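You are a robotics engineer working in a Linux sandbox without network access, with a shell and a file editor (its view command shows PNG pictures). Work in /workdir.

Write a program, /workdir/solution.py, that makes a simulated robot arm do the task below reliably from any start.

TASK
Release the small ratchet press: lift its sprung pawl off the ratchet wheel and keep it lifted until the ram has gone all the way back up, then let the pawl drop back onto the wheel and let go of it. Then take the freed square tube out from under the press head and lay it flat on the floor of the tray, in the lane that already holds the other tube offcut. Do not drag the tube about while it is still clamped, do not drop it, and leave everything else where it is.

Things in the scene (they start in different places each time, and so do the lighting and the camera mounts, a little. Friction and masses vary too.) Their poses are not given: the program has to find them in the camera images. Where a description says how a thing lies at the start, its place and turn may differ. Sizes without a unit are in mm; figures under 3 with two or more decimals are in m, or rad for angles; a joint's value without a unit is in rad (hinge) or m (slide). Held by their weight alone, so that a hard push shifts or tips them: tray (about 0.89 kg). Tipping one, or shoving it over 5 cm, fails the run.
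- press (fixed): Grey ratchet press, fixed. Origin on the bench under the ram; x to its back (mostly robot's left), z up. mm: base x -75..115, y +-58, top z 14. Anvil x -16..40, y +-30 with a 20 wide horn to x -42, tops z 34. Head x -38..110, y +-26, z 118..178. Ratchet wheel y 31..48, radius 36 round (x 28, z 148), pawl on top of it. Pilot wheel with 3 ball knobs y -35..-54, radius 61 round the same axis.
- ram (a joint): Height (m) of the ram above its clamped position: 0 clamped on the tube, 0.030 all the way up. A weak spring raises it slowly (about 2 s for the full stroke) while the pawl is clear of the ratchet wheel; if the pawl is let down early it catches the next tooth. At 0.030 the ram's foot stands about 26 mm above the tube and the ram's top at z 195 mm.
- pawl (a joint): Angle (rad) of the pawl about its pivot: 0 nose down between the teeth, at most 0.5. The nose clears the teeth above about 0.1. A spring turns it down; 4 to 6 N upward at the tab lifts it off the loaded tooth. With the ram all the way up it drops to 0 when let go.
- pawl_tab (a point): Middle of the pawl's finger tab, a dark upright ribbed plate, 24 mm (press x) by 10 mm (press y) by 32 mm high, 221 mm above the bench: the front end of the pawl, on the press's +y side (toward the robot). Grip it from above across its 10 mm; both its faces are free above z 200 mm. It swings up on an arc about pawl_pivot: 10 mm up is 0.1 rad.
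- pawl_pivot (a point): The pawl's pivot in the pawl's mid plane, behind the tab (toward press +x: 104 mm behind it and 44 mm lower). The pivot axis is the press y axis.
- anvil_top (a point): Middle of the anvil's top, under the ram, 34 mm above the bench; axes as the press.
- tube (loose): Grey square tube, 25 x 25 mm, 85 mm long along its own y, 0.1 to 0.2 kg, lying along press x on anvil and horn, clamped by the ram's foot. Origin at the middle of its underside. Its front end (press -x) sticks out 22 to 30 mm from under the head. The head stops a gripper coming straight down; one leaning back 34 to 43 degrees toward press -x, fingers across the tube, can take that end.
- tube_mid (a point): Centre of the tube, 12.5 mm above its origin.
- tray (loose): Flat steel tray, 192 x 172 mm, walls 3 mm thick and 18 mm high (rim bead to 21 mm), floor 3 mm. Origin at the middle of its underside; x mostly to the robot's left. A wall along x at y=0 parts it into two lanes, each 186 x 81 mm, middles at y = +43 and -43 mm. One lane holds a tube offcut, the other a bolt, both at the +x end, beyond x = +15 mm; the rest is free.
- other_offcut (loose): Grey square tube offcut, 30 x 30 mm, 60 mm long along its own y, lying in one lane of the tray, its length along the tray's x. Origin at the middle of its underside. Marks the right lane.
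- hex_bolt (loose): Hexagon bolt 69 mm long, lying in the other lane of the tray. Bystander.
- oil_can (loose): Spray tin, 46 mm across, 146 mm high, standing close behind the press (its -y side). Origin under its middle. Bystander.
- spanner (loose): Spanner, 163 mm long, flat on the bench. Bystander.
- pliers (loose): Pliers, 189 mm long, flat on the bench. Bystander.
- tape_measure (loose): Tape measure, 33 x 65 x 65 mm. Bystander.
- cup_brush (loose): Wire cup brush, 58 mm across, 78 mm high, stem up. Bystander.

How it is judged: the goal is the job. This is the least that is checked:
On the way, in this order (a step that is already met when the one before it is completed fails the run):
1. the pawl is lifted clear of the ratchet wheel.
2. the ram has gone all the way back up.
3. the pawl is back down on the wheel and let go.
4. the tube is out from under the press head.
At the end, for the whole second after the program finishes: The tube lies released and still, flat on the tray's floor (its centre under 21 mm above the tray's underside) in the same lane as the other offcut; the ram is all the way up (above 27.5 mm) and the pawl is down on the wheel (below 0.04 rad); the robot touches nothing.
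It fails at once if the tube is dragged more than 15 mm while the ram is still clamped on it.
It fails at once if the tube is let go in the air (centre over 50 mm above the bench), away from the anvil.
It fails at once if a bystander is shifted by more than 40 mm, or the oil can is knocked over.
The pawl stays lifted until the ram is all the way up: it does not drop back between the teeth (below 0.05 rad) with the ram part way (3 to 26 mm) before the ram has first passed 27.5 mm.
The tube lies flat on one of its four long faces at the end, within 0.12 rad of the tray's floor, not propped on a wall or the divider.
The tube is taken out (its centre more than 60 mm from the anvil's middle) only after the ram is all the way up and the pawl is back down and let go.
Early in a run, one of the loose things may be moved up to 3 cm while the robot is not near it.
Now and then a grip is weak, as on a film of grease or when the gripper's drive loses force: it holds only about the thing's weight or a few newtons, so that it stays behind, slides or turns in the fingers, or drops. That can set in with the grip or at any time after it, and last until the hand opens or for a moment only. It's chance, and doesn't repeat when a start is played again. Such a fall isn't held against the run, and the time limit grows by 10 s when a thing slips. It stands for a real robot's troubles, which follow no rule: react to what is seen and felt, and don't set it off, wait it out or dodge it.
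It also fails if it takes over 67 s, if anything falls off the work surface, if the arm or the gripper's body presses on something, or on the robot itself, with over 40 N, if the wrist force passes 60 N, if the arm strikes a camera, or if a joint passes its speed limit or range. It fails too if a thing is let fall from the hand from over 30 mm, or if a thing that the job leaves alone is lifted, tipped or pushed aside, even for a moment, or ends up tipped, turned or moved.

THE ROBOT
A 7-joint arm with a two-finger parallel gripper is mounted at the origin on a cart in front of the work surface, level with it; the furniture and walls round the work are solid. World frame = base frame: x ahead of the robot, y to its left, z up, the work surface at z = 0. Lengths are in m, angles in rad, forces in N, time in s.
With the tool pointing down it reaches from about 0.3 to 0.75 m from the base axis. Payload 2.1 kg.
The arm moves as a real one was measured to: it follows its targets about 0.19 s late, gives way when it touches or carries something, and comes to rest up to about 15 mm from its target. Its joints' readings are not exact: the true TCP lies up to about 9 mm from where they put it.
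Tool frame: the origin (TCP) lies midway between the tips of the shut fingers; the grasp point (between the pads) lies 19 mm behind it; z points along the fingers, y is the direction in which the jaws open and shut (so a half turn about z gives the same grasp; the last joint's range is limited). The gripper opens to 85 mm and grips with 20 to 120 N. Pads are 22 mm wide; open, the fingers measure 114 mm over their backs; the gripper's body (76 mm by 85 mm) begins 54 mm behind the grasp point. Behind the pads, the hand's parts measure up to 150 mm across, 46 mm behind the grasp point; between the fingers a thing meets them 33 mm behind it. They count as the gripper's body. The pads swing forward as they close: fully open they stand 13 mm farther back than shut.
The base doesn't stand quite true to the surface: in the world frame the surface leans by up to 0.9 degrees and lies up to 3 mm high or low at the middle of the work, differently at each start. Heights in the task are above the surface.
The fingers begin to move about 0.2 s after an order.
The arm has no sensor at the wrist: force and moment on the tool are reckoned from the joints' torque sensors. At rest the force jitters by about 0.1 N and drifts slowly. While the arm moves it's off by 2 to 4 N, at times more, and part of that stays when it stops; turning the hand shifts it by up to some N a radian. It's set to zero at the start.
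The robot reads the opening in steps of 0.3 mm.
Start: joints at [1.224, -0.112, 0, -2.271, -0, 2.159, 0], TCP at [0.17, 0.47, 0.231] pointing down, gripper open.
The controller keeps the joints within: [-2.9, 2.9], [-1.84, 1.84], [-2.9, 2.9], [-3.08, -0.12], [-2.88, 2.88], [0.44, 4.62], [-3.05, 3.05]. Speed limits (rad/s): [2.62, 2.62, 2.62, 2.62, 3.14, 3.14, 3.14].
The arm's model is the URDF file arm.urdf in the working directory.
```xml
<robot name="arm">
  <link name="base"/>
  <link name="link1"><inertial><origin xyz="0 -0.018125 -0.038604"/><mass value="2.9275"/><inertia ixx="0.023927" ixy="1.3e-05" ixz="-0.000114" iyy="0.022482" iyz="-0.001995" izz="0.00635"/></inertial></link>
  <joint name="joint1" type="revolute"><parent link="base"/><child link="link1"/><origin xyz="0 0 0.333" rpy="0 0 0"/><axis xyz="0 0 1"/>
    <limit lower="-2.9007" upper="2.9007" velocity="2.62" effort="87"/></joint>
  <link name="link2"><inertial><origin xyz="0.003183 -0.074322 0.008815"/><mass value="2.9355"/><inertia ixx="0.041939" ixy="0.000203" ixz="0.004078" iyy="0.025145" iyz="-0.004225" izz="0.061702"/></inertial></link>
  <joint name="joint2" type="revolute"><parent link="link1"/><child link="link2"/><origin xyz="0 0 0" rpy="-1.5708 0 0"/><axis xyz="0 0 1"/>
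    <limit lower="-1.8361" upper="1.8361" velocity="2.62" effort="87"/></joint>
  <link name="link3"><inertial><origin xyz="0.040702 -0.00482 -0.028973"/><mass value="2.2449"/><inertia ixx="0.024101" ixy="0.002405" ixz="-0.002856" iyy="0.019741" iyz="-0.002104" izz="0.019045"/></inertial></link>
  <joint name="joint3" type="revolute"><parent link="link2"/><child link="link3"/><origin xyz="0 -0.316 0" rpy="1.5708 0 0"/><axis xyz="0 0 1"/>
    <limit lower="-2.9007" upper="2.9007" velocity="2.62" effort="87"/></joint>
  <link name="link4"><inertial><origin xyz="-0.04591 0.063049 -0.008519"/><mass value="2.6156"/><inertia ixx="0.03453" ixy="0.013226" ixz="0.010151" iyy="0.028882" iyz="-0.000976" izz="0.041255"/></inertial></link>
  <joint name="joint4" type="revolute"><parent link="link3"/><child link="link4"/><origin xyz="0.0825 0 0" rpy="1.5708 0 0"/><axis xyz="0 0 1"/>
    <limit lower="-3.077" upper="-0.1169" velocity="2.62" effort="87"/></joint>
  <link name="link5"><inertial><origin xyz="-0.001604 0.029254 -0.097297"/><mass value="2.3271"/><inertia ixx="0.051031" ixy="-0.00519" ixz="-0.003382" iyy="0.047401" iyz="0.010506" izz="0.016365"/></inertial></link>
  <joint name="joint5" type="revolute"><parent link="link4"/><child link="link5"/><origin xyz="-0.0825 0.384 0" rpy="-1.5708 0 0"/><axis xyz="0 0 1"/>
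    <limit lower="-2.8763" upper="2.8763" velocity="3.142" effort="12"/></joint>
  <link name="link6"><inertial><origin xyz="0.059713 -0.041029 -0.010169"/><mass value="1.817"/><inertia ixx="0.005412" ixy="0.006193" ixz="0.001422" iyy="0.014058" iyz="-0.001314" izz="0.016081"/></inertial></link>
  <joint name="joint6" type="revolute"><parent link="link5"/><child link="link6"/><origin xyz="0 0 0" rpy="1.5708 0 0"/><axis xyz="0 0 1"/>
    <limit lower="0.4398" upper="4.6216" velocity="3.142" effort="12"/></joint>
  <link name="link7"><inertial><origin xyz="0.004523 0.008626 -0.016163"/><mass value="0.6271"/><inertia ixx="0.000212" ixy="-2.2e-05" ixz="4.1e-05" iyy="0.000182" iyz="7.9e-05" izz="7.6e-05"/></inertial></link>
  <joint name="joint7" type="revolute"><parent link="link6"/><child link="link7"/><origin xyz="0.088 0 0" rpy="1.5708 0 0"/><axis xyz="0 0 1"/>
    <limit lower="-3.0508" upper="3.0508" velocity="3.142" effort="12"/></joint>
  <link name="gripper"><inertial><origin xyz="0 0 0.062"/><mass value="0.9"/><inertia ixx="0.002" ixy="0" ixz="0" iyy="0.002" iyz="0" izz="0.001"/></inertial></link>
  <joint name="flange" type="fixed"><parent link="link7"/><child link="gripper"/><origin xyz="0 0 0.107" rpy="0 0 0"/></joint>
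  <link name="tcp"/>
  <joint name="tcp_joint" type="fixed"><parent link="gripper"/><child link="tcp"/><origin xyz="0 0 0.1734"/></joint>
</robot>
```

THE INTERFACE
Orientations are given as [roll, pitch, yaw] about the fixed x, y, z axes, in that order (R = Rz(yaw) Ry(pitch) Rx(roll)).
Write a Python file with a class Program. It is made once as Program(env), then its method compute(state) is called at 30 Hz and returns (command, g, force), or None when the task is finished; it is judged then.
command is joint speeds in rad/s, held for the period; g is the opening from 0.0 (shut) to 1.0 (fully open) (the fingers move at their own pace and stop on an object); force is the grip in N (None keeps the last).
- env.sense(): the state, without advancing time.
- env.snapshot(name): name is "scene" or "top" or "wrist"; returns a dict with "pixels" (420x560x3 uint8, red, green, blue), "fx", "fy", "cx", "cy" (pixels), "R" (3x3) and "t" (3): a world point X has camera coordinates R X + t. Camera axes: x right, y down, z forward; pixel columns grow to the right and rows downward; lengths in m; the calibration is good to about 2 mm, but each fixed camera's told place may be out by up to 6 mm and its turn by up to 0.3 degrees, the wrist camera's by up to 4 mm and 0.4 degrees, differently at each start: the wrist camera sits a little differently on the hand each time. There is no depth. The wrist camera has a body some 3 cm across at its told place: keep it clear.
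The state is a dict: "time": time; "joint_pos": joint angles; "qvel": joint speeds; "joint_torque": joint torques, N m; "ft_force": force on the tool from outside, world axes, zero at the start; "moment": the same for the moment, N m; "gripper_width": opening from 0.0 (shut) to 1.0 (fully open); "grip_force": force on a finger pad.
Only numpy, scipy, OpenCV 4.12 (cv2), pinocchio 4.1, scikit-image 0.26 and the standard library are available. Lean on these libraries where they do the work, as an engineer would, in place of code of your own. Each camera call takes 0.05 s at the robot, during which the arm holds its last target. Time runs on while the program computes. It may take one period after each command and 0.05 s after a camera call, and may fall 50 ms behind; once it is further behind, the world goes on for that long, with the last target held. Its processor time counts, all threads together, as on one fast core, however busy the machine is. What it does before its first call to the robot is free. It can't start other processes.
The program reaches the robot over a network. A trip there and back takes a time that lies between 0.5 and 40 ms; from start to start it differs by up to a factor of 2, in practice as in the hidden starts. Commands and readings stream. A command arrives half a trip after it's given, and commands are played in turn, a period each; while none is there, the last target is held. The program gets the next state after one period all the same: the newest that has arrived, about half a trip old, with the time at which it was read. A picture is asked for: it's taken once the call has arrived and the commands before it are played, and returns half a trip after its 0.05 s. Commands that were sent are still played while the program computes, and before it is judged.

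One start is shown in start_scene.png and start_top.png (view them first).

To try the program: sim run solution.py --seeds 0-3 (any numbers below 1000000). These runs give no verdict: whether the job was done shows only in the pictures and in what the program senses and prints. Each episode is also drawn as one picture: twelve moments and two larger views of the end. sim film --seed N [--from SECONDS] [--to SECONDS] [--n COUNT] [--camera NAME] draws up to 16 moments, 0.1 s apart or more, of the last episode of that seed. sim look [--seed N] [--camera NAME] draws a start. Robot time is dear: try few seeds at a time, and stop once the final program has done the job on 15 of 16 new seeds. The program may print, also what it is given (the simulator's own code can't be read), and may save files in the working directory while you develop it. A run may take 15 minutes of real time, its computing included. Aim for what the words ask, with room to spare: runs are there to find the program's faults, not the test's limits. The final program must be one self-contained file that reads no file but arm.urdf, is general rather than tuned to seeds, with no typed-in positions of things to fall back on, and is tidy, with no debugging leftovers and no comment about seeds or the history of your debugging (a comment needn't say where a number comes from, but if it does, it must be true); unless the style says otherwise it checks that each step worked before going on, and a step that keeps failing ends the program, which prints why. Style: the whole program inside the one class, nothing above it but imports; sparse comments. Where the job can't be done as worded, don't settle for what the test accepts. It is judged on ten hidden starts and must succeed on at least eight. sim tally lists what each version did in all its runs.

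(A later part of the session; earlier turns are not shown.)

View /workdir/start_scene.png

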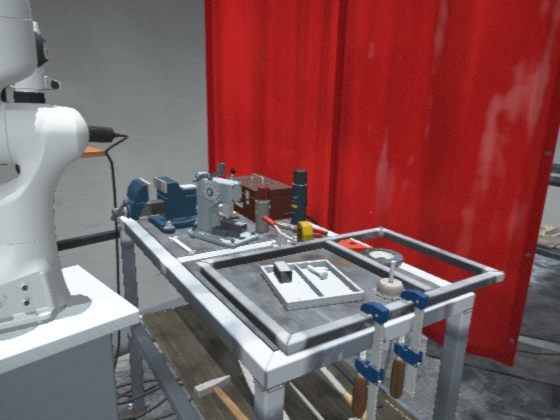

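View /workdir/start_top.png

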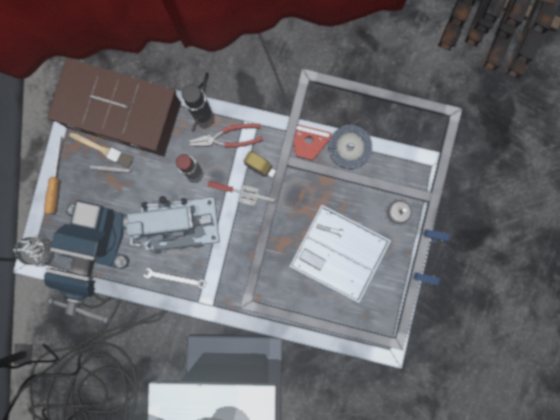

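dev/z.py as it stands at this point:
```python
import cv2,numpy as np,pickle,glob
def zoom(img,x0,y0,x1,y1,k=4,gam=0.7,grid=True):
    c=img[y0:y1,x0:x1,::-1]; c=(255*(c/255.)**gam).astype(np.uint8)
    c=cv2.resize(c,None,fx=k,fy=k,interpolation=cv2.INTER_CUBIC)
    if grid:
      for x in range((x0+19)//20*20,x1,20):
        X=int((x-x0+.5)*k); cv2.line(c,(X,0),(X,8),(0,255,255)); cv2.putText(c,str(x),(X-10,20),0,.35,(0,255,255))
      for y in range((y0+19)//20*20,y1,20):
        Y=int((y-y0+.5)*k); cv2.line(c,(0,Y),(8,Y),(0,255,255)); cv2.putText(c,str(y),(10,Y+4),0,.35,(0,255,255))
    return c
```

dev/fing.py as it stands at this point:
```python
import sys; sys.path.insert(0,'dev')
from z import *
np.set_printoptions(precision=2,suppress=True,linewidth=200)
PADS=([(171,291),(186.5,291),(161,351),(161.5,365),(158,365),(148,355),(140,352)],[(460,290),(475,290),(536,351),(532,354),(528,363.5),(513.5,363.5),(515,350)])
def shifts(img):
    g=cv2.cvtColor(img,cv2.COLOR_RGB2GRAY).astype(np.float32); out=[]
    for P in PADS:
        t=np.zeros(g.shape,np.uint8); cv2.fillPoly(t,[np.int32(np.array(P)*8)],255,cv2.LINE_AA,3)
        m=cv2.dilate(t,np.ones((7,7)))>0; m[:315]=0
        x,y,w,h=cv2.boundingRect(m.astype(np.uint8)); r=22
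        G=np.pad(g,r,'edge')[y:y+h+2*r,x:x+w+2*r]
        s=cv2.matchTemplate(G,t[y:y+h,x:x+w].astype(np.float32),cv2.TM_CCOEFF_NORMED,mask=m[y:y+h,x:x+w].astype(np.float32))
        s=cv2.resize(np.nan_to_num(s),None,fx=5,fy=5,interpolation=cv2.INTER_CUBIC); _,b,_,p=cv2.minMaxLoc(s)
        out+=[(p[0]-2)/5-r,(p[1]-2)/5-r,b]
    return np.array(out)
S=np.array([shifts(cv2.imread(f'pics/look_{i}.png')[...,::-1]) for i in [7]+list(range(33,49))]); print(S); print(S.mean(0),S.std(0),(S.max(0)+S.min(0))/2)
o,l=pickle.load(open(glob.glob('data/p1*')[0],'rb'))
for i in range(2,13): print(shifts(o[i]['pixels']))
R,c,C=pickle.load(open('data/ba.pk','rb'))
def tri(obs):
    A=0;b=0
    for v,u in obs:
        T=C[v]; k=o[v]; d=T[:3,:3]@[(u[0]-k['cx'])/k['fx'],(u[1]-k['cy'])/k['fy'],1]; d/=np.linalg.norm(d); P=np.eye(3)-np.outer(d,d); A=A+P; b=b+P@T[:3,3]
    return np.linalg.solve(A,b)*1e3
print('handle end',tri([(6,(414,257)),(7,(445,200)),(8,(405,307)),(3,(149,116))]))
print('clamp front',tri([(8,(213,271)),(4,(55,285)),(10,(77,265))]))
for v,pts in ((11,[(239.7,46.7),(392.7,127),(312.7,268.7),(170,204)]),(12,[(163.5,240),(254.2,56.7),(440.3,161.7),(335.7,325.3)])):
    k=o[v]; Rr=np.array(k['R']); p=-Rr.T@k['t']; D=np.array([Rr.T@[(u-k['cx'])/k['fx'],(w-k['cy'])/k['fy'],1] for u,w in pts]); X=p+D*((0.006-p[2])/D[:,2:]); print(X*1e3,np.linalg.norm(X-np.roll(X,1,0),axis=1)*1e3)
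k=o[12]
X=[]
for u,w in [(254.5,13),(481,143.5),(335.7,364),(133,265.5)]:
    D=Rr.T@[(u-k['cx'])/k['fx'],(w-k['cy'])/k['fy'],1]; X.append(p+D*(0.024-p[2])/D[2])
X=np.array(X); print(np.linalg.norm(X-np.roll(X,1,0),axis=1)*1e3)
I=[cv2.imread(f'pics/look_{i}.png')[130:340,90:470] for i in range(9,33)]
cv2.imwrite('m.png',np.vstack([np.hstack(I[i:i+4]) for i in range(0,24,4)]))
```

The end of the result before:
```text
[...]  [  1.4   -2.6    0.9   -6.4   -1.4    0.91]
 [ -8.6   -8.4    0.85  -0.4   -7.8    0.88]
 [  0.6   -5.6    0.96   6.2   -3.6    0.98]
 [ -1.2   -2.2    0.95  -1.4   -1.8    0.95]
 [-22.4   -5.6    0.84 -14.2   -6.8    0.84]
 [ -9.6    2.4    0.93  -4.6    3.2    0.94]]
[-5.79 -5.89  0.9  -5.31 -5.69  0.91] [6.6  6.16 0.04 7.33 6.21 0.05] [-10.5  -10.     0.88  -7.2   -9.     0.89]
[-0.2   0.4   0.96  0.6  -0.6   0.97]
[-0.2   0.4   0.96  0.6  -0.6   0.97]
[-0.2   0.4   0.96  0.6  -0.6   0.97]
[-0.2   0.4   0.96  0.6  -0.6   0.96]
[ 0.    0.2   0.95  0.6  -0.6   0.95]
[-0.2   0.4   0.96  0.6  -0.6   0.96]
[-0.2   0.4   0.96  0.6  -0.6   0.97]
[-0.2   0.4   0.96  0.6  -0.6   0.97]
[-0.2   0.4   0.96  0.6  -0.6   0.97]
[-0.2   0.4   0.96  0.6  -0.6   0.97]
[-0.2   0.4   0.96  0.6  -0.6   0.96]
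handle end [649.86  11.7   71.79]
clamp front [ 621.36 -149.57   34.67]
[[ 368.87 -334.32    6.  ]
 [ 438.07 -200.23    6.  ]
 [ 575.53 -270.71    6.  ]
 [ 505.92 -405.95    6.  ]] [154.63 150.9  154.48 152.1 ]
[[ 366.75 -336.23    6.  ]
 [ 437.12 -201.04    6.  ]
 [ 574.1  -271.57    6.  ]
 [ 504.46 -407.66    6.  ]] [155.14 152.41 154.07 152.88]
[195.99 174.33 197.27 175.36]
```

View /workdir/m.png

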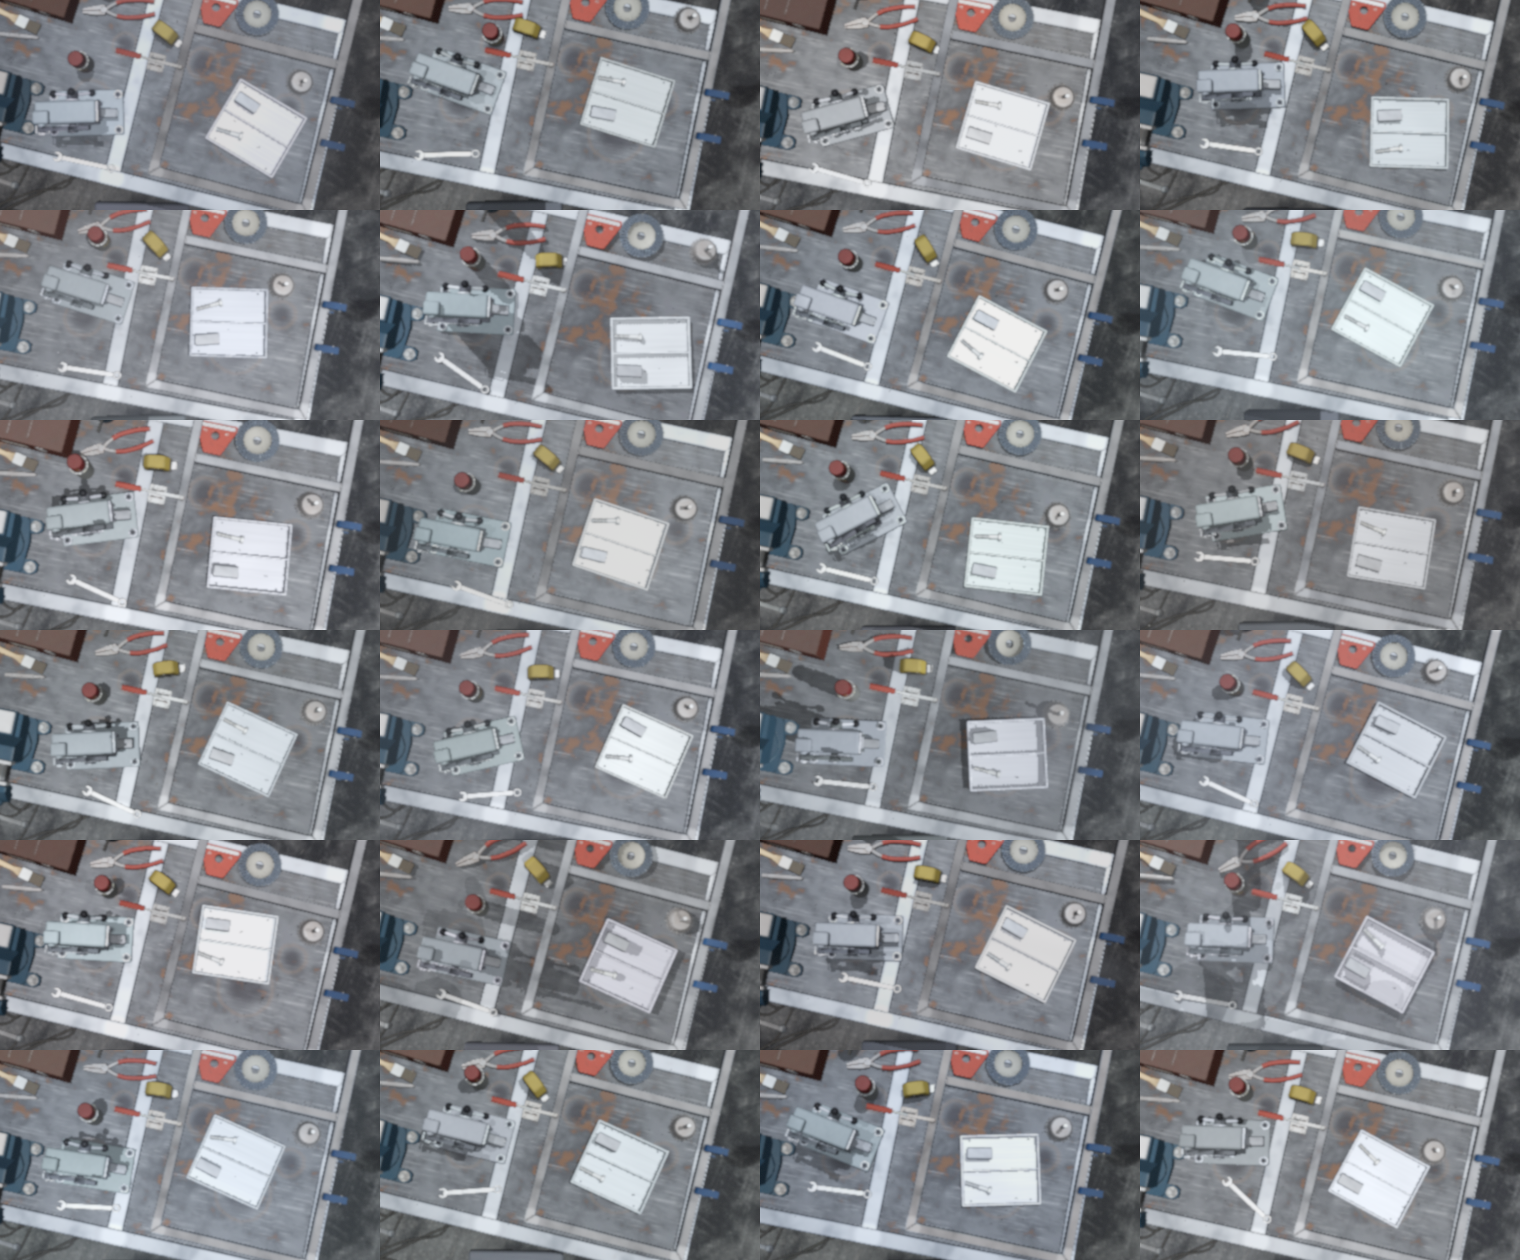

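```bash
cd /workdir; cat > solution.py <<'E'
import itertools

import cv2
import numpy as np
import pinocchio as pin
from scipy.optimize import least_squares
from scipy.spatial.transform import Rotation


class Program:
    DT = 1 / 30
    SPEED = 0.8 * np.array([2.62] * 4 + [3.14] * 3)
    LOW = np.array([-2.9, -1.84, -2.9, -3.08, -2.88, 0.44, -3.05]) + 0.08
    HIGH = np.array([2.9, 1.84, 2.9, -0.12, 2.88, 4.62, 3.05]) - 0.08
    STROKE = 0.085

    # Marks in their own thing's frame, as x, y, z, radius.
    SOCKETS = np.array([[x, y, 0.021, 0.003] for x in (-0.0622, 0.1022) for y in (-0.045, 0.045)])
    DOTS = np.array([[x, y, 0.003, 0.0024] for x in (-0.076, 0.076) for y in (-0.077, 0.077)])
    TAB = np.array([-0.012, 0.038, 0.221])
    PIVOT = TAB + [0.104, 0, -0.044]
    WHEEL_CLAMPED = 1.727
    # Outline of each open pad's light side in the wrist picture with the camera at its told place.
    PADS = ([(165, 284), (180.5, 284), (155, 344), (155.5, 358), (152, 358), (142, 348), (134, 345)],
            [(454.5, 283), (469.5, 283), (530.5, 344), (526.5, 347), (522.5, 356.5), (508, 356.5), (509.5, 343)])

    TAB_LEAN = 0.25
    TUBE_LEAN = np.radians(38.5)

    def __init__(self, env):
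        cv2.setNumThreads(1)
        self.env = env
        self.model = pin.buildModelFromUrdf("arm.urdf")
        self.data = self.model.createData()
        self.tcp = self.model.getFrameId("tcp")
        self.state = env.sense()
        self.sent = np.array(self.state["joint_pos"])
        self.plan = [self.sent.copy()] * 4
        self.trim = np.zeros(7)
        self.compliant = False
        self.opening, self.force = self.STROKE, 40.0
        self.mount = np.zeros(3)
        self.wheel = self.WHEEL_CLAMPED
        self.steps = self.job()

    def compute(self, state):
        self.state = state
        try:
            q = next(self.steps)
        except StopIteration:
            return None
        except RuntimeError as why:
            print(f"Stopped at {state['time']:.1f} s: {why}")
            return None
        # Feed-forward against the arm's lag, and a PI loop against its friction and sag.
        error = self.plan[-3] - state["joint_pos"]
        if not self.compliant:
            self.trim = np.clip(self.trim + 3.5 * self.DT * error, -0.045, 0.045)
            self.pull = error
        target = q + 0.15 * (q - self.plan[-1]) / self.DT + self.pull + self.trim
        self.plan = self.plan[1:] + [q]
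        speed = np.clip((target - self.sent) / self.DT, -self.SPEED, self.SPEED)
        self.sent = self.sent + speed * self.DT
        return speed, self.opening / self.STROKE, self.force

    # ---- geometry

    @staticmethod
    def pose(p=(0, 0, 0), turn=(0, 0, 0)):
        T = np.eye(4)
        T[:3, :3], T[:3, 3] = pin.exp3(np.array(turn, float)), p
        return T

    @staticmethod
    def apply(T, points):
        return np.asarray(points) @ T[:3, :3].T + T[:3, 3]

    def hand(self, p, lean, back=0.0):
        """Tool pose at p, leaning back toward -x with the camera on top, drawn back along the fingers."""
        return self.pose(p, (0, np.pi - lean, 0)) @ self.pose((0, 0, -back))

    def fk(self, q):
        pin.framesForwardKinematics(self.model, self.data, q)
        return self.data.oMf[self.tcp].homogeneous.copy()

    def ik(self, T, q):
        q, free = q.copy(), [0, 1, 3, 4, 5, 6]
        for _ in range(80):
            now = self.fk(q)
            e = np.r_[T[:3, 3] - now[:3, 3], pin.log3(T[:3, :3] @ now[:3, :3].T)]
            if np.abs(e).max() < 1e-6:
                break
            J = pin.computeFrameJacobian(self.model, self.data, q, self.tcp, pin.LOCAL_WORLD_ALIGNED)[:, free]
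            step = np.linalg.solve(J.T @ J + 1e-5 * np.eye(6), J.T @ e)
            q[free] += step * min(1, 0.3 / np.abs(step).max())
        if np.abs(e).max() > 1e-3 or np.any(q < self.LOW) or np.any(q > self.HIGH):
            raise RuntimeError(f"the arm cannot reach {T[:3, 3].round(3)}")
        return q

    def here(self):
        return self.fk(np.array(self.state["joint_pos"]))

    def width(self):
        return self.state["gripper_width"] * self.STROKE

    # ---- motion

    def wait(self, seconds):
        for _ in range(round(seconds / self.DT)):
            yield self.plan[-1]

    def settle(self, tolerance=0.0012, limit=1.0):
        yield from self.wait(0.2)
        for _ in range(round(limit / self.DT)):
            off = np.linalg.norm((self.here() - self.fk(self.plan[-1]))[:3, 3])
            if off < tolerance and np.abs(self.state["qvel"]).max() < 0.025:
                break
            yield self.plan[-1]

    def follow(self, path, seconds):
        n = max(2, round(seconds / self.DT))
        for u in np.arange(1, n + 1) / n:
            yield self.ik(path(u ** 3 * (10 - 15 * u + 6 * u * u)), self.plan[-1])

    def line(self, goal, seconds):
        start = self.fk(self.plan[-1])
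        turn = pin.log3(start[:3, :3].T @ goal[:3, :3])
        shift = start[:3, :3].T @ (goal - start)[:3, 3]
        yield from self.follow(lambda u: start @ self.pose(u * shift, u * turn), seconds)

    def swing(self, goal, arch=0.0, pace=1.0):
        """Free move through joint space, raised by arch in its middle."""
        start, seed = self.plan[-1], self.plan[-1].copy()
        seed[0] = np.arctan2(goal[1, 3], goal[0, 3])
        seed[1:6] = 0.1, seed[2], -2.1, 0, 2.2
        seed[6] = (seed[0] - np.arctan2(goal[1, 0], goal[0, 0]) + np.pi) % (2 * np.pi) - np.pi
        move = self.ik(goal, seed) - start
        far = np.linalg.norm((goal - self.fk(start))[:3, 3])
        seconds = max(0.8, 0.7 + far / 0.4, 1.15 * np.abs(move).max()) / pace
        yield from self.follow(
            lambda u: self.pose((0, 0, arch * np.sin(np.pi * u))) @ self.fk(start + u * move), seconds)

    def anchor(self):
        """Take the place where contact has put the arm as the planned one, leaving the command as it is."""
        q = np.array(self.state["joint_pos"])
        self.trim = np.clip(self.sent - q, -0.045, 0.045)
        self.plan, self.pull = [q] * 4, np.zeros(7)

    def fingers(self, opening, force=None):
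        self.opening, self.force = opening, force or self.force
        yield from self.wait(0.35)
        widths = []
        while len(widths) < 60 and (len(widths) < 5 or np.ptp(widths[-5:]) > 0.0004):
            widths.append(self.width())
            yield self.plan[-1]

    def grip(self, force):
        self.compliant = True
        yield from self.fingers(0.0, force)
        self.anchor()
        self.compliant = False

    # ---- pictures

    def look(self, name="wrist"):
        shot = self.env.snapshot(name)
        T = np.eye(4)
        T[:3, :3], T[:3, 3] = shot["R"], shot["t"] + (self.mount if name == "wrist" else 0)
        grey = cv2.cvtColor(shot["pixels"], cv2.COLOR_RGB2GRAY).astype(np.float32)
        return {"T": T, "f": np.array([shot["fx"], shot["fy"]]), "c": np.array([shot["cx"], shot["cy"]]),
                "rgb": shot["pixels"], "grey": grey, "log": np.log(cv2.GaussianBlur(grey, (0, 0), 0.7) + 8)}

    def project(self, cam, points):
        X = self.apply(cam["T"], points)
        return X[..., :2] / X[..., 2:] * cam["f"] + cam["c"]

    def on_level(self, cam, pixel, z):
        T = np.linalg.inv(cam["T"])
        ray = T[:3, :3] @ np.r_[(pixel - cam["c"]) / cam["f"], 1]
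        return T[:3, 3] + ray * (z - T[2, 3]) / ray[2]

    @staticmethod
    def sample(image, pixels):
        flat = pixels.reshape(-1, 2).astype(np.float32)
        grid = np.resize(flat, (len(flat) // 1024 + 1, 1024, 2))
        values = cv2.remap(image, grid, None, cv2.INTER_LINEAR, borderMode=cv2.BORDER_REPLICATE)
        return values.reshape(-1, *image.shape[2:])[:len(flat)].reshape(pixels.shape[:-1] + image.shape[2:])

    @staticmethod
    def grid(*axes):
        return np.stack(np.meshgrid(*axes, indexing="ij"), -1)

    @staticmethod
    def peaks(score, count, floor):
        tops = np.argwhere((score >= cv2.dilate(score, np.ones((7, 7)))) & (score > floor))
        return [tuple(i) for i in tops[np.argsort(-score[tuple(tops.T)])[:count]]]

    def disc(self, cam, pixels, radius, band):
        """How clearly a dark disc of this radius stands at each pixel, 0 to 1."""
        angles = np.arange(16) * np.pi / 8
        rays = np.c_[np.cos(angles), np.sin(angles)]
        inner, outer = (self.sample(cam["log"], pixels[..., None, :] + rays * r)
                        for r in (np.maximum(radius - band, 0), radius + band))
        step = np.tanh((outer - inner) / 0.3)
        return step.mean(-1) - 0.5 * step.std(-1)

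    def calibrate_mount(self, cam):
        """Find the wrist camera's true place on the hand from where it sees the open pads."""
        rows, shifts, reach = [], [], 26
        for outline in self.PADS:
            shape = np.zeros(cam["grey"].shape, np.uint8)
            cv2.fillPoly(shape, [np.int32(np.array(outline) * 8)], 255, cv2.LINE_AA, 3)
            mask = np.uint8(cv2.dilate(shape, np.ones((7, 7))) > 0)
            mask[:308] = 0
            x, y, w, h = cv2.boundingRect(mask)
            window = np.pad(cam["grey"], reach, "edge")[y:y + h + 2 * reach, x:x + w + 2 * reach]
            match = cv2.matchTemplate(window, np.float32(shape[y:y + h, x:x + w]), cv2.TM_CCOEFF_NORMED,
                                      mask=np.float32(mask[y:y + h, x:x + w]))
            fine = cv2.resize(np.nan_to_num(match, posinf=0), None, fx=5, fy=5, interpolation=cv2.INTER_CUBIC)
            _, best, _, at = cv2.minMaxLoc(fine)
            if best < 0.6:
                return False
            ray = (np.array([x + w / 2, y + h / 2]) - cam["c"]) / cam["f"]
            rows += [[1, 0, -ray[0]], [0, 1, -ray[1]]]
            shifts += list(((np.array(at) - 2) / 5 - reach) / cam["f"] * 0.111)
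        self.mount = self.mount + np.linalg.lstsq(np.array(rows), np.array(shifts), rcond=None)[0]
        return True

    def knobs(self, angle):
        a = np.asarray(angle)[..., None] + np.arange(3) * 2 * np.pi / 3
        return np.stack([0.028 + 0.0516 * np.cos(a), 0 * a - 0.0446, 0.148 + 0.0516 * np.sin(a), 0 * a + 0.009], -1)

    def spot_press(self, cam):
        """Rough pose from above: every dark spot is tried as the pilot wheel's top knob."""
        dark = cv2.GaussianBlur(cam["log"], (0, 0), 5) - cv2.GaussianBlur(cam["log"], (0, 0), 1.8)
        knobs = self.knobs(self.WHEEL_CLAMPED)[:, :3]
        sides = [self.outline(*box) for box in ((-0.075, 0.115, 0.058, 0.012), (-0.034, 0.110, 0.026, 0.176))]
        edge, normal = (np.concatenate(part) for part in zip(*sides))
        pits = cv2.GaussianBlur(cam["log"], (0, 0), 2.5) - cam["log"]

        def rate(T):
            at = lambda image, points: self.sample(image, self.project(cam, self.apply(T, points)))
            step = at(cam["log"], edge - 0.004 * normal) - at(cam["log"], edge + 0.003 * normal)
            return (np.tanh(at(dark, knobs) / 0.3).mean() + 1.5 * np.tanh(step / 0.2).mean()
                    + 0.5 * np.tanh(at(pits, self.SOCKETS[:2, :3]) / 0.15).mean())

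        tries = []
        for row, col in self.peaks(dark, 150, 0.12):
            top = self.on_level(cam, np.array([col, row]), knobs[0, 2])
            if 0.3 < np.hypot(*top[:2]) < 0.8:
                tries += [self.pose(top, (0, 0, yaw)) @ self.pose(-knobs[0]) for yaw in np.radians(range(45, 136, 4))]
        if not tries:
            return None
        nudges = self.grid([-0.002, 0, 0.002], [-0.002, 0, 0.002], [-0.03, 0, 0.03]).reshape(-1, 3)
        best = max((T @ self.pose((x, y, 0), (0, 0, a)) for T in sorted(tries, key=rate)[-6:] for x, y, a in nudges),
                   key=rate)
        self.dbg = rate(best)
        return best if rate(best) > 0.9 else None

    @staticmethod
    def outline(x0, x1, half, z, count=8):
        """Points round a level rectangle, side by side, and their outward normals."""
        u = (np.arange(count) + 0.5) / count
        x, y, one = x0 + u * (x1 - x0), half * (2 * u - 1), np.ones(count)
        points = np.r_[np.c_[x, half * one], np.c_[x, -half * one], np.c_[x0 * one, y], np.c_[x1 * one, y]]
        normals = np.repeat([[0, 1, 0], [0, -1, 0], [-1, 0, 0], [1, 0, 0]], count, 0)
        return np.c_[points, np.full(4 * count, z)], normals

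    def spot_tray(self, cam):
        """Rough pose from above: a light rectangle of the tray's size."""
        cell = 0.003
        places = self.grid(np.arange(0.15, 0.85, cell), np.arange(-0.7, 0.7, cell), [0.02])[:, :, 0]
        plan = self.sample(cam["log"], self.project(cam, places))
        edge, normal = self.outline(-0.097, 0.097, 0.087, 0, 10)
        best, found = 0.45, None
        for yaw in np.radians(range(46, 136, 3)):
            R = self.pose(turn=(0, 0, yaw))
            inner, outer = (np.rint(self.apply(R, edge + d * normal)[:, :2] / cell).astype(int) for d in (-0.004, 0.006))
            cut = lambda i: plan[48 + i[0]:plan.shape[0] - 48 + i[0], 48 + i[1]:plan.shape[1] - 48 + i[1]]
            score = sum(np.clip(cut(a) - cut(b), -0.25, 0.25) for a, b in zip(inner, outer)) * 4 / len(edge)
            score = cv2.GaussianBlur(score, (0, 0), 1)
            i, j = np.unravel_index(score.argmax(), score.shape)
            if score[i, j] > best:
                best, found = score[i, j], self.pose(places[i + 48, j + 48] * [1, 1, 0], (0, 0, yaw))
        self.dbg = best
        return found

    def locate(self, cam, guess, marks, reach, tilt, least):
        """Refine a pose on dark round marks that lie within reach of where the guess puts them."""
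        world = self.apply(guess, marks[:, :3])
        scale = cam["f"][0] / self.apply(cam["T"], world)[:, 2]
        found = []
        for i, centre in enumerate(self.project(cam, world)):
            span, radius = round(reach * scale[i]) + 3, marks[i, 3] * scale[i]
            pixels = centre + self.grid(*[np.arange(-span, span + 1)] * 2)
            score = np.float32(self.disc(cam, pixels, radius, 2.0))
            score[np.any((pixels < radius) | (pixels > np.array(cam["grey"].shape[::-1]) - radius), -1)] = 0
            for at in self.peaks(score, 4, 0.3):
                near = pixels[at] + self.grid(*[np.arange(-1.6, 1.7, 0.2)] * 2).reshape(-1, 2)
                fine = self.disc(cam, near, radius, 1.0)
                weight = np.maximum(fine - fine.max() + 0.06, 0)
                pixel = weight @ near / weight.sum()
                found.append((i, pixel, score[at], self.on_level(cam, pixel, world[i, 2])[:2] @ [1, 1j]))
        flat, agreed, best = world[:, :2] @ [1, 1j], [], 0
        for a, b in itertools.combinations(found, 2):
            if a[0] == b[0]:
                continue
            turn = (b[3] - a[3]) / (flat[b[0]] - flat[a[0]])
            if abs(abs(turn) - 1) > 0.08 or abs(np.angle(turn)) > 0.15:
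                continue
            fits = {m[0]: m for m in found[::-1] if abs(a[3] + turn * (flat[m[0]] - flat[a[0]]) - m[3]) < 0.006}
            if sum(m[2] for m in fits.values()) > best:
                agreed, best = list(fits.values()), sum(m[2] for m in fits.values())
        while len(agreed) >= least:
            points, pixels = marks[[m[0] for m in agreed], :3], np.array([m[1] for m in agreed])
            middle = points.mean(0)
            moved = lambda x: guess @ self.pose(middle + x[:3], x[3:]) @ self.pose(-middle)
            miss = lambda x: self.project(cam, self.apply(moved(x), points)) - pixels
            spread = np.array([reach / 2] * 3 + [tilt, tilt, max(tilt, 2 * reach)])
            x = least_squares(lambda x: np.r_[miss(x).ravel() / 0.4, x / spread], np.zeros(6), x_scale=0.01).x
            misses = np.linalg.norm(miss(x), axis=1)
            self.dbg = ([m[0] for m in agreed], np.round([m[2] for m in agreed], 2), misses.round(2), (x * 1e3).round(1))
            if misses.max() < 1.5:
                return moved(x)
            agreed.pop(misses.argmax())
        return None

    def press_marks(self):
        return np.r_[self.SOCKETS, self.knobs(self.wheel)]

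    def job(self):
        yield from ()
E
cat > dev/t_top.py <<'E'
import sys; sys.path[:0]=['dev','.']
from z import *
from solution import Program
import time
np.set_printoptions(precision=3,suppress=True,linewidth=200)
o,l=pickle.load(open(sorted(glob.glob('data/p1*'))[0],'rb'))
class Env:
    def sense(s): return l[0][0]
    def snapshot(s,n): return s.c
e=Env(); P=Program(e)
def box(img,cam,T,x0,x1,h,z,col=(0,255,0),k=1):
    p=P.project(cam,P.apply(T,[[x0,-h,z],[x0,h,z],[x1,h,z],[x1,-h,z]])); cv2.polylines(img,[np.int32(((p+.5)*k-.5)*16)],True,col,1,cv2.LINE_AA,4)
if __name__=='__main__':
  out=[]
  for i in list(range(1,7))+list(range(9,33)):
    img=cv2.imread(f'pics/look_{i}.png'); e.c=dict(o[0],pixels=img[...,::-1].copy()); cam=P.look('top')
    t=time.time(); A=P.spot_press(cam); a=P.dbg; t1=time.time(); B=P.spot_tray(cam); print(i,round(a,2),round(P.dbg,2),round(t1-t,2),round(time.time()-t1,2))
    if A is not None: box(img,cam,A,-.075,.115,.058,.014); box(img,cam,A,-.034,.11,.026,.178)
    if B is not None: box(img,cam,B,-.096,.096,.086,.02)
    out.append(img[150:330,100:420])
  cv2.imwrite('m.png',np.vstack([np.hstack(out[i:i+5]) for i in range(0,30,5)]))
  e.c=o[2]; P.calibrate_mount(P.look()); print(P.mount*1e3)
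  e.c=o[0]; cam=P.look('top'); A=P.spot_press(cam); B=P.spot_tray(cam); print(A,B)
  for v in range(3,11):
    e.c=o[v]; t=time.time(); T=P.locate(P.look(),A,P.press_marks(),.028,.025,3); print(v,P.dbg,None if T is None else P.apply(T,P.TAB)*1e3,time.time()-t)
  for v in (11,12):
    e.c=o[v]; T=P.locate(P.look(),B,P.DOTS,.04,.02,3); print(v,P.dbg,T[:3,3])
E
OMP_NUM_THREADS=1 python3 dev/t_top.py
```

View /workdir/m.png

```text
1 1.97 0.95 0.79 0.13
2 1.79 0.86 0.65 0.11
3 1.96 0.92 0.69 0.12
4 1.68 0.92 0.73 0.11
5 2.11 0.88 0.68 0.12
6 1.69 0.85 0.58 0.1
9 1.9 0.88 0.51 0.1
10 1.79 0.86 0.58 0.12
11 1.81 0.94 0.71 0.12
12 2.01 0.86 0.78 0.16
13 1.59 0.84 0.61 0.13
14 2.02 0.87 0.74 0.13
15 1.87 0.91 0.61 0.14
16 1.9 0.92 0.68 0.13
17 1.94 0.73 0.75 0.14
18 1.75 0.8 0.67 0.13
19 1.87 0.9 0.66 0.13
20 1.93 0.9 0.59 0.12
21 1.98 0.94 0.69 0.12
22 1.92 0.86 0.58 0.11
23 1.67 0.83 0.72 0.13
24 1.64 0.73 0.59 0.13
25 2.01 0.95 0.76 0.14
26 1.68 0.92 0.68 0.11
27 1.66 0.86 0.71 0.14
28 1.85 0.88 0.71 0.13
29 1.71 0.92 0.62 0.14
30 1.75 0.89 0.53 0.11
31 1.9 0.9 0.69 0.13
32 2.12 0.95 0.69 0.13
[ 1.571  1.814 -0.127]
[[ 0.358 -0.934  0.     0.57 ]
 [ 0.934  0.358  0.     0.062]
 [ 0.     0.     1.    -0.   ]
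 [ 0.     0.     0.     1.   ]] [[ 0.485 -0.875  0.     0.471]
 [ 0.875  0.485  0.    -0.292]
 [ 0.     0.     1.     0.   ]
 [ 0.     0.     0.     1.   ]]
3 ([6, 5, 4, 2, 1, 0], array([0.61, 0.94, 0.99, 0.97, 0.92, 0.91], dtype=float32), array([0.64, 1.13, 0.57, 0.45, 0.11, 0.7 ]), array([ -5.5,  -5.7,  11.5, -19.5,  -8.2,  48.4])) [530.749  53.216 230.968] 0.12179303169250488
4 ([4, 3, 1, 0], array([0.99, 0.95, 0.93, 0.93], dtype=float32), array([0.03, 0.11, 0.16, 0.15]), array([ -6. ,  -7.5,  10.2, -18.8,   2.2,  44.9])) [532.545  55.257 230.537] 0.0910334587097168
5 ([6, 4, 3, 1], array([0.59, 0.65, 0.92, 0.94], dtype=float32), array([0.96, 0.39, 0.91, 0.52]), array([ -6.3,  -3.3,  13.9, -21.4,   5.6,  44.8])) [530.18   56.216 234.309] 0.07288455963134766
6 ([6, 5, 4, 2, 1, 0], array([0.59, 0.97, 0.99, 0.92, 0.93, 0.93], dtype=float32), array([1.42, 1.12, 0.98, 0.97, 0.16, 0.47]), array([-11.5,  -1.6,   9.3, -22.9,  -4.2,  41.4])) [524.536  50.269 228.599] 0.07476067543029785
7 ([5, 2, 1, 0], array([1.  , 0.95, 0.94, 0.94], dtype=float32), array([0.15, 0.13, 0.38, 0.48]), array([-10.2,   2.2,   3.7,  -6.2,  -3.4,  51.4])) [522.535  52.06  224.35 ] 0.10666394233703613
8 ([5, 1, 0], array([0.72, 0.93, 0.95], dtype=float32), array([0.07, 0.09, 0.18]), array([-10.3,  -1.8,   7.4, -25.5,  -9.2,  44.9])) [521.577  51.968 227.282] 0.09647655487060547
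9 ([5, 2, 1, 0], array([0.96, 0.9 , 0.97, 0.97], dtype=float32), array([0.43, 0.17, 0.58, 0.69]), array([ -8.3,   2.2,   4.9, -21.1,  -9.6,  37.4])) [520.608  54.624 224.555] 0.0884394645690918
10 ([3, 1, 0], array([0.98, 0.98, 0.98], dtype=float32), array([0.04, 0.06, 0.11]), array([ -4. ,  -4.9,  14.9, -22.2,  16.3,  42.7])) [530.284  62.101 235.383] 0.049683332443237305
11 ([3, 2, 1, 0], array([0.97, 0.97, 0.93, 0.94], dtype=float32), array([0.14, 0.04, 0.17, 0.15]), array([-10.8,  -5.4,   2.3, -12.8,  10.1,  28.4])) [ 0.47  -0.304  0.002]
12 ([3, 2, 1, 0], array([0.97, 0.97, 0.93, 0.94], dtype=float32), array([0.02, 0.05, 0.04, 0.08]), array([-9.7, -3.4,  3.3, -7.6,  7.8, 31.2])) [ 0.469 -0.302  0.003]
```

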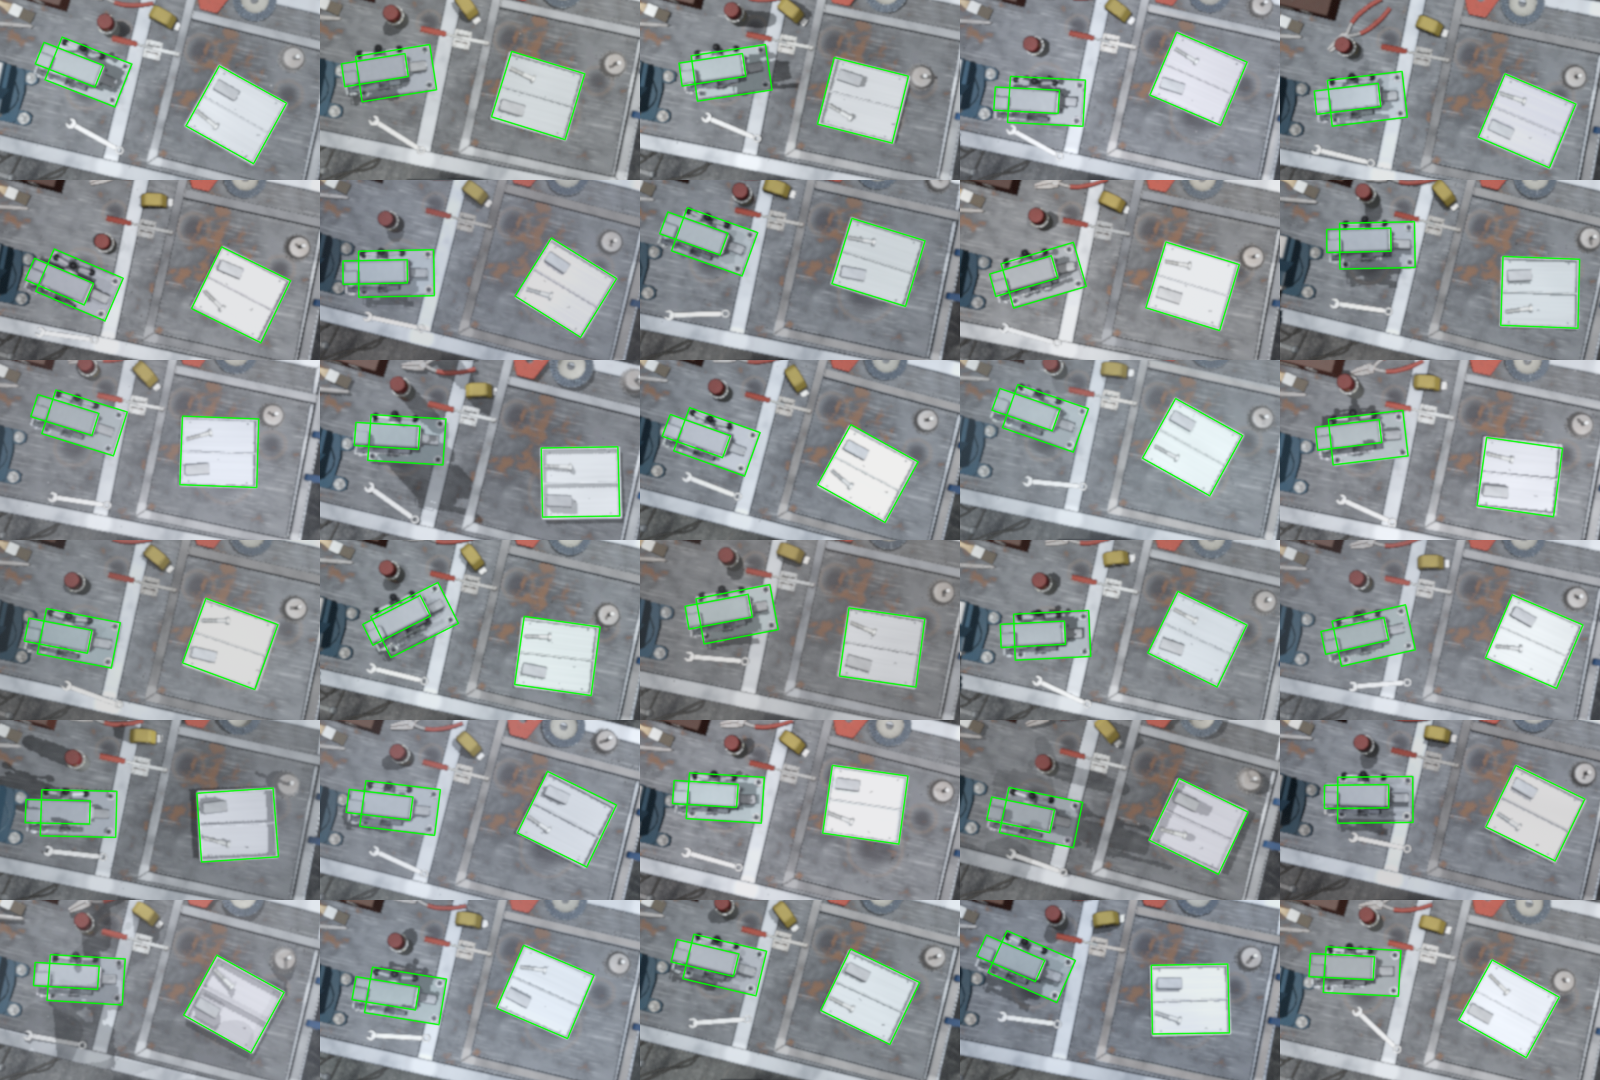

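```bash
cd /workdir; python3 - <<'E'
s=open('solution.py').read()
s=s.replace("[x, y, 0.021, 0.003]","[x, y, 0.0215, 0.003]").replace("0.0516","0.052").replace("[-0.012, 0.038, 0.221]","[-0.012, 0.037, 0.221]")
s=s.replace("""        return np.asarray(points) @ T[:3, :3].T + T[:3, 3]
""","""        if T.ndim == 3:
            return np.asarray(points) @ T[:, :3, :3].swapaxes(1, 2) + T[:, None, :3, 3]
        return np.asarray(points) @ T[:3, :3].T + T[:3, 3]
""")
a=s.index("            return (np.tanh(at(dark"); b=s.index("    @staticmethod\n    def outline")
s=s[:a]+'''            return (np.tanh(at(dark, knobs) / 0.3).mean(-1) + 1.5 * np.tanh(step / 0.2).mean(-1)
                    + 0.5 * np.tanh(at(pits, self.SOCKETS[:2, :3]) / 0.15).mean(-1))

        tops = [self.on_level(cam, np.array([col, row]), knobs[0, 2]) for row, col in self.peaks(dark, 150, 0.12)]
        tops = [self.pose(top) for top in tops if 0.3 < np.hypot(*top[:2]) < 0.8]
        if not tops:
            return None
        turns = [self.pose(turn=(0, 0, yaw)) @ self.pose(-knobs[0]) for yaw in np.radians(range(45, 136, 4))]
        nudges = self.planar(self.grid([-0.002, 0, 0.002], [-0.002, 0, 0.002], [-0.03, 0, 0.03]))
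        tries = (np.array(tops)[:, None] @ np.array(turns)).reshape(-1, 4, 4)
        tries = (tries[np.argsort(rate(tries))[-6:], None] @ nudges).reshape(-1, 4, 4)
        score = rate(tries)
        self.dbg = score.max()
        return tries[score.argmax()] if score.max() > 1.0 else None

'''+s[b:]
s=s.replace('''    def hand(self''','''    @staticmethod
    def planar(places):
        """Poses from rows of x, y and yaw."""
        x, y, yaw = places.reshape(-1, 3).T
        T = np.tile(np.eye(4), (len(x), 1, 1))
        T[:, :3, :3], T[:, 0, 3], T[:, 1, 3] = Rotation.from_euler("z", yaw[:, None]).as_matrix(), x, y
        return T

    def hand(self''')
open('solution.py','w').write(s)
E
cat > dev/dbg.py <<'E'

import pickle as _pk, time as _tm
Base=Program
class Program(Base):
    def __init__(s, env):
        s.shots=[]; s.log=[]; s.tag=''
        np.set_printoptions(precision=3,suppress=True,linewidth=200)
        Base.__init__(s,env)
    def look(s,name='wrist'):
        cam=Base.look(s,name)
        s.shots.append(dict({k:v for k,v in cam.items() if k not in('grey','log')},name=name,time=s.state['time'],H=s.here(),w=s.width(),press=getattr(s,'press',None),tray=getattr(s,'tray',None),held=getattr(s,'held',None)))
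        return cam
    def locate(s,*a):
        s.dbg=None; r=Base.locate(s,*a); print(f"{s.state['time']:.1f} locate #{len(s.shots)-1}",s.dbg,r is not None); return r
    def compute(s,st):
        r=Base.compute(s,st)
        s.log.append((st,s.plan[-1].copy(),s.sent.copy(),s.here(),s.fk(s.plan[-1]),s.opening))
        if r is None or len(s.log)%600==0:
            if not hasattr(s,'fn'): s.fn=f'data/r_{int(_tm.time()*1000)}.pkl'
            _pk.dump((s.shots,s.log),open(s.fn,'wb'))
            if r is None: print(s.fn)
        return r
E
cat > dev/job1.py <<'E'
    def job(s):
        top=s.look('top'); print(s.calibrate_mount(s.look()),s.mount*1e3)
        s.press=s.spot_press(top); s.tray=s.spot_tray(top)
        s.opening=0.042
        yield from s.swing(s.press@s.hand((-0.085,0,0.28),0.45),0.08); yield from s.settle(.004)
        s.press=s.locate(s.look(),s.press,s.press_marks(),.028,.025,4)
        tip=s.TAB+[0.003,0,-0.011]
        yield from s.line(s.press@s.hand(tip,s.TAB_LEAN,.055),1.2); yield from s.settle(.002)
        s.press=s.locate(s.look(),s.press,s.press_marks(),.010,.012,3)
        yield from s.line(s.press@s.hand(tip,s.TAB_LEAN),1.1); yield from s.settle()
        s.locate(s.look(),s.press,s.press_marks(),.010,.012,3)
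        rel=lambda: (s.state['time'],(np.linalg.inv(s.press)@s.here())[:3,3]*1e3,s.press[:3,:3].T@s.state['ft_force'],s.width(),s.state['grip_force'])
        print(rel())
        yield from s.grip(50); print(rel()); s.look()
        G=s.here(); piv=s.press@s.pose(s.PIVOT)
        arc=lambda a: piv@s.pose(turn=(0,a,0))@np.linalg.inv(piv)@G
        yield from s.follow(lambda u:arc(.23*u),1.0); print(rel())
        for i in range(10):
            s.look(); print(rel()); yield from s.wait(.2)
        yield from s.follow(lambda u:arc(.23-.21*u),1.0); yield from s.settle(); print(rel()); s.look()
        s.compliant=True
        yield from s.fingers(.042); s.anchor(); s.compliant=False; print(rel()); s.look()
        yield from s.line(s.press@s.hand(tip,s.TAB_LEAN,.055),.8); yield from s.settle(.003); s.look()
        yield from s.line(s.press@s.hand((-0.085,0,0.28),0.45),0.8); yield from s.settle(.003); s.look()
        s.look('top')
        yield from s.swing(s.tray@s.hand((-0.14,0,0.2),s.TUBE_LEAN),0.03); yield from s.settle(.003)
        s.tray=s.locate(s.look(),s.tray,s.DOTS,.04,.02,3)
        yield from s.line(s.tray@s.hand((-0.06,0,0.15),.5),1); yield from s.settle(.003)
        s.locate(s.look(),s.tray,s.DOTS,.02,.02,3)
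        yield from s.swing(s.press@s.hand((-0.042,0,0.048),s.TUBE_LEAN,.14),0.03); yield from s.settle(.003)
        s.locate(s.look(),s.press,s.SOCKETS,.015,.012,2)
        yield from s.line(s.press@s.hand((-0.042,0,0.048),s.TUBE_LEAN,.07),1); yield from s.settle(.003)
        s.locate(s.look(),s.press,s.SOCKETS,.015,.012,2)
E
cat solution.py dev/dbg.py dev/job1.py > dev/run.py; sim run dev/run.py --seeds 1
```

```text
seed 1: ran (27.9 s, 0.17 s of it while the program computed)
  peaks (forces smoothed over 0.04 s; joint_speed as a share of its limit): {'wrist_N': 14.53, 'joint_speed': 0.47}
  printed:
    True [-2.578  1.176  0.316]
    2.9 locate #2 ([5, 4, 2, 0], array([0.87, 0.94, 0.69, 0.93], dtype=float32), array([0.69, 0.31, 0.09, 0.43]), array([-17.3,  -5.9,   3.4, -18.6,  18.1,  -4.5])) True
    5.0 locate #3 ([6, 4, 3, 1], array([0.51, 0.85, 0.83, 0.94], dtype=float32), array([0.83, 0.27, 0.86, 0.41]), array([ 2.2, -0.6,  4.2,  4.7,  1.9, 22.5])) True
    7.2 locate #4 ([6, 4, 3, 1], array([0.33, 0.81, 0.84, 0.97], dtype=float32), array([0.71, 0.22, 0.77, 0.38]), array([ 1.5, -0.4, -0.8,  2.7, -0.2,  2.5])) True
    (7.15, array([ -9.178,  35.981, 209.741]), array([4.028, 3.549, 0.721]), 0.041994379391100706, 0.0)
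    (7.85, array([ -8.943,  35.904, 210.363]), array([2.88 , 1.514, 1.066]), 0.009040456674473068, 53.20760428905487)
    (8.9167, array([  1.127,  34.247, 232.236]), array([ 2.131, -1.614, -0.935]), 0.009040456674473068, 54.152529537677765)
    (8.9167, array([  1.127,  34.247, 232.236]), array([ 2.131, -1.614, -0.935]), 0.009040456674473068, 54.152529537677765)
    (9.175, array([  1.44 ,  34.154, 232.773]), array([ 1.074, -0.813,  1.089]), 0.009040456674473068, 54.698618687689304)
    (9.4333, array([  1.422,  34.207, 232.761]), array([ 1.604, -1.674,  0.812]), 0.009040456674473068, 54.637788059189916)
    (9.7, array([  1.458,  34.267, 232.795]), array([ 1.544, -2.199,  2.004]), 0.009040456674473068, 54.764824379235506)
    (9.9667, array([  1.463,  34.328, 232.787]), array([ 1.463, -2.802,  2.117]), 0.009040456674473068, 54.82980905100703)
    (10.225, array([  1.52 ,  34.381, 232.855]), array([ 1.426, -3.8  ,  2.26 ]), 0.009040456674473068, 54.81727791018784)
    (10.4833, array([  1.568,  34.429, 232.925]), array([ 1.694, -4.642,  2.186]), 0.009040456674473068, 54.87530266866088)
    (10.75, array([  1.65 ,  34.472, 233.049]), array([ 1.938, -5.714,  1.526]), 0.009040456674473068, 54.71424358896911)
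    (11.0167, array([  1.677,  34.518, 233.084]), array([ 2.045, -6.496,  1.143]), 0.009040456674473068, 54.60657547228038)
    (11.275, array([  1.717,  34.56 , 233.142]), array([ 2.153, -7.078,  0.615]), 0.009040456674473068, 54.492237931117415)
    (12.8333, array([ -8.229,  36.064, 212.507]), array([ 3.315, -3.771,  0.965]), 0.009040456674473068, 52.998077273368835)
    (13.525, array([ -5.728,  46.359, 206.126]), array([4.365, 2.524, 1.646]), 0.041994379391100706, 0.0)
    20.4 locate #21 ([3, 2, 1], array([0.92, 0.83, 0.94], dtype=float32), array([0.27, 0.18, 0.16]), array([-15.6,  -3.3,  -7.4,  -8.7,  14.6,  23.6])) True
    22.4 locate #22 ([3, 2, 1], array([0.93, 0.86, 0.91], dtype=float32), array([0.2 , 0.14, 0.13]), array([-0.9, -2.2,  5.4,  1.9,  7.8,  7.9])) True
    25.1 locate #23 ([3, 2, 1, 0], array([0.49, 0.42, 0.99, 0.94], dtype=float32), array([1.17, 1.45, 0.6 , 0.9 ]), array([ -0.2,   7. ,  -8.4, -25.6,  -2.6,   2.6])) True
    26.5 locate #24 ([3, 2, 1], array([0.35, 0.35, 0.95], dtype=float32), array([0.64, 0.55, 0.23]), array([ -2.4,  -1.1,   0.5, -40.9,   8.8, -53.5])) True
    data/r_1799221508263.pkl
seed 1 drawn, picture: /workdir/pics/film_4_1.png
1 run
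```

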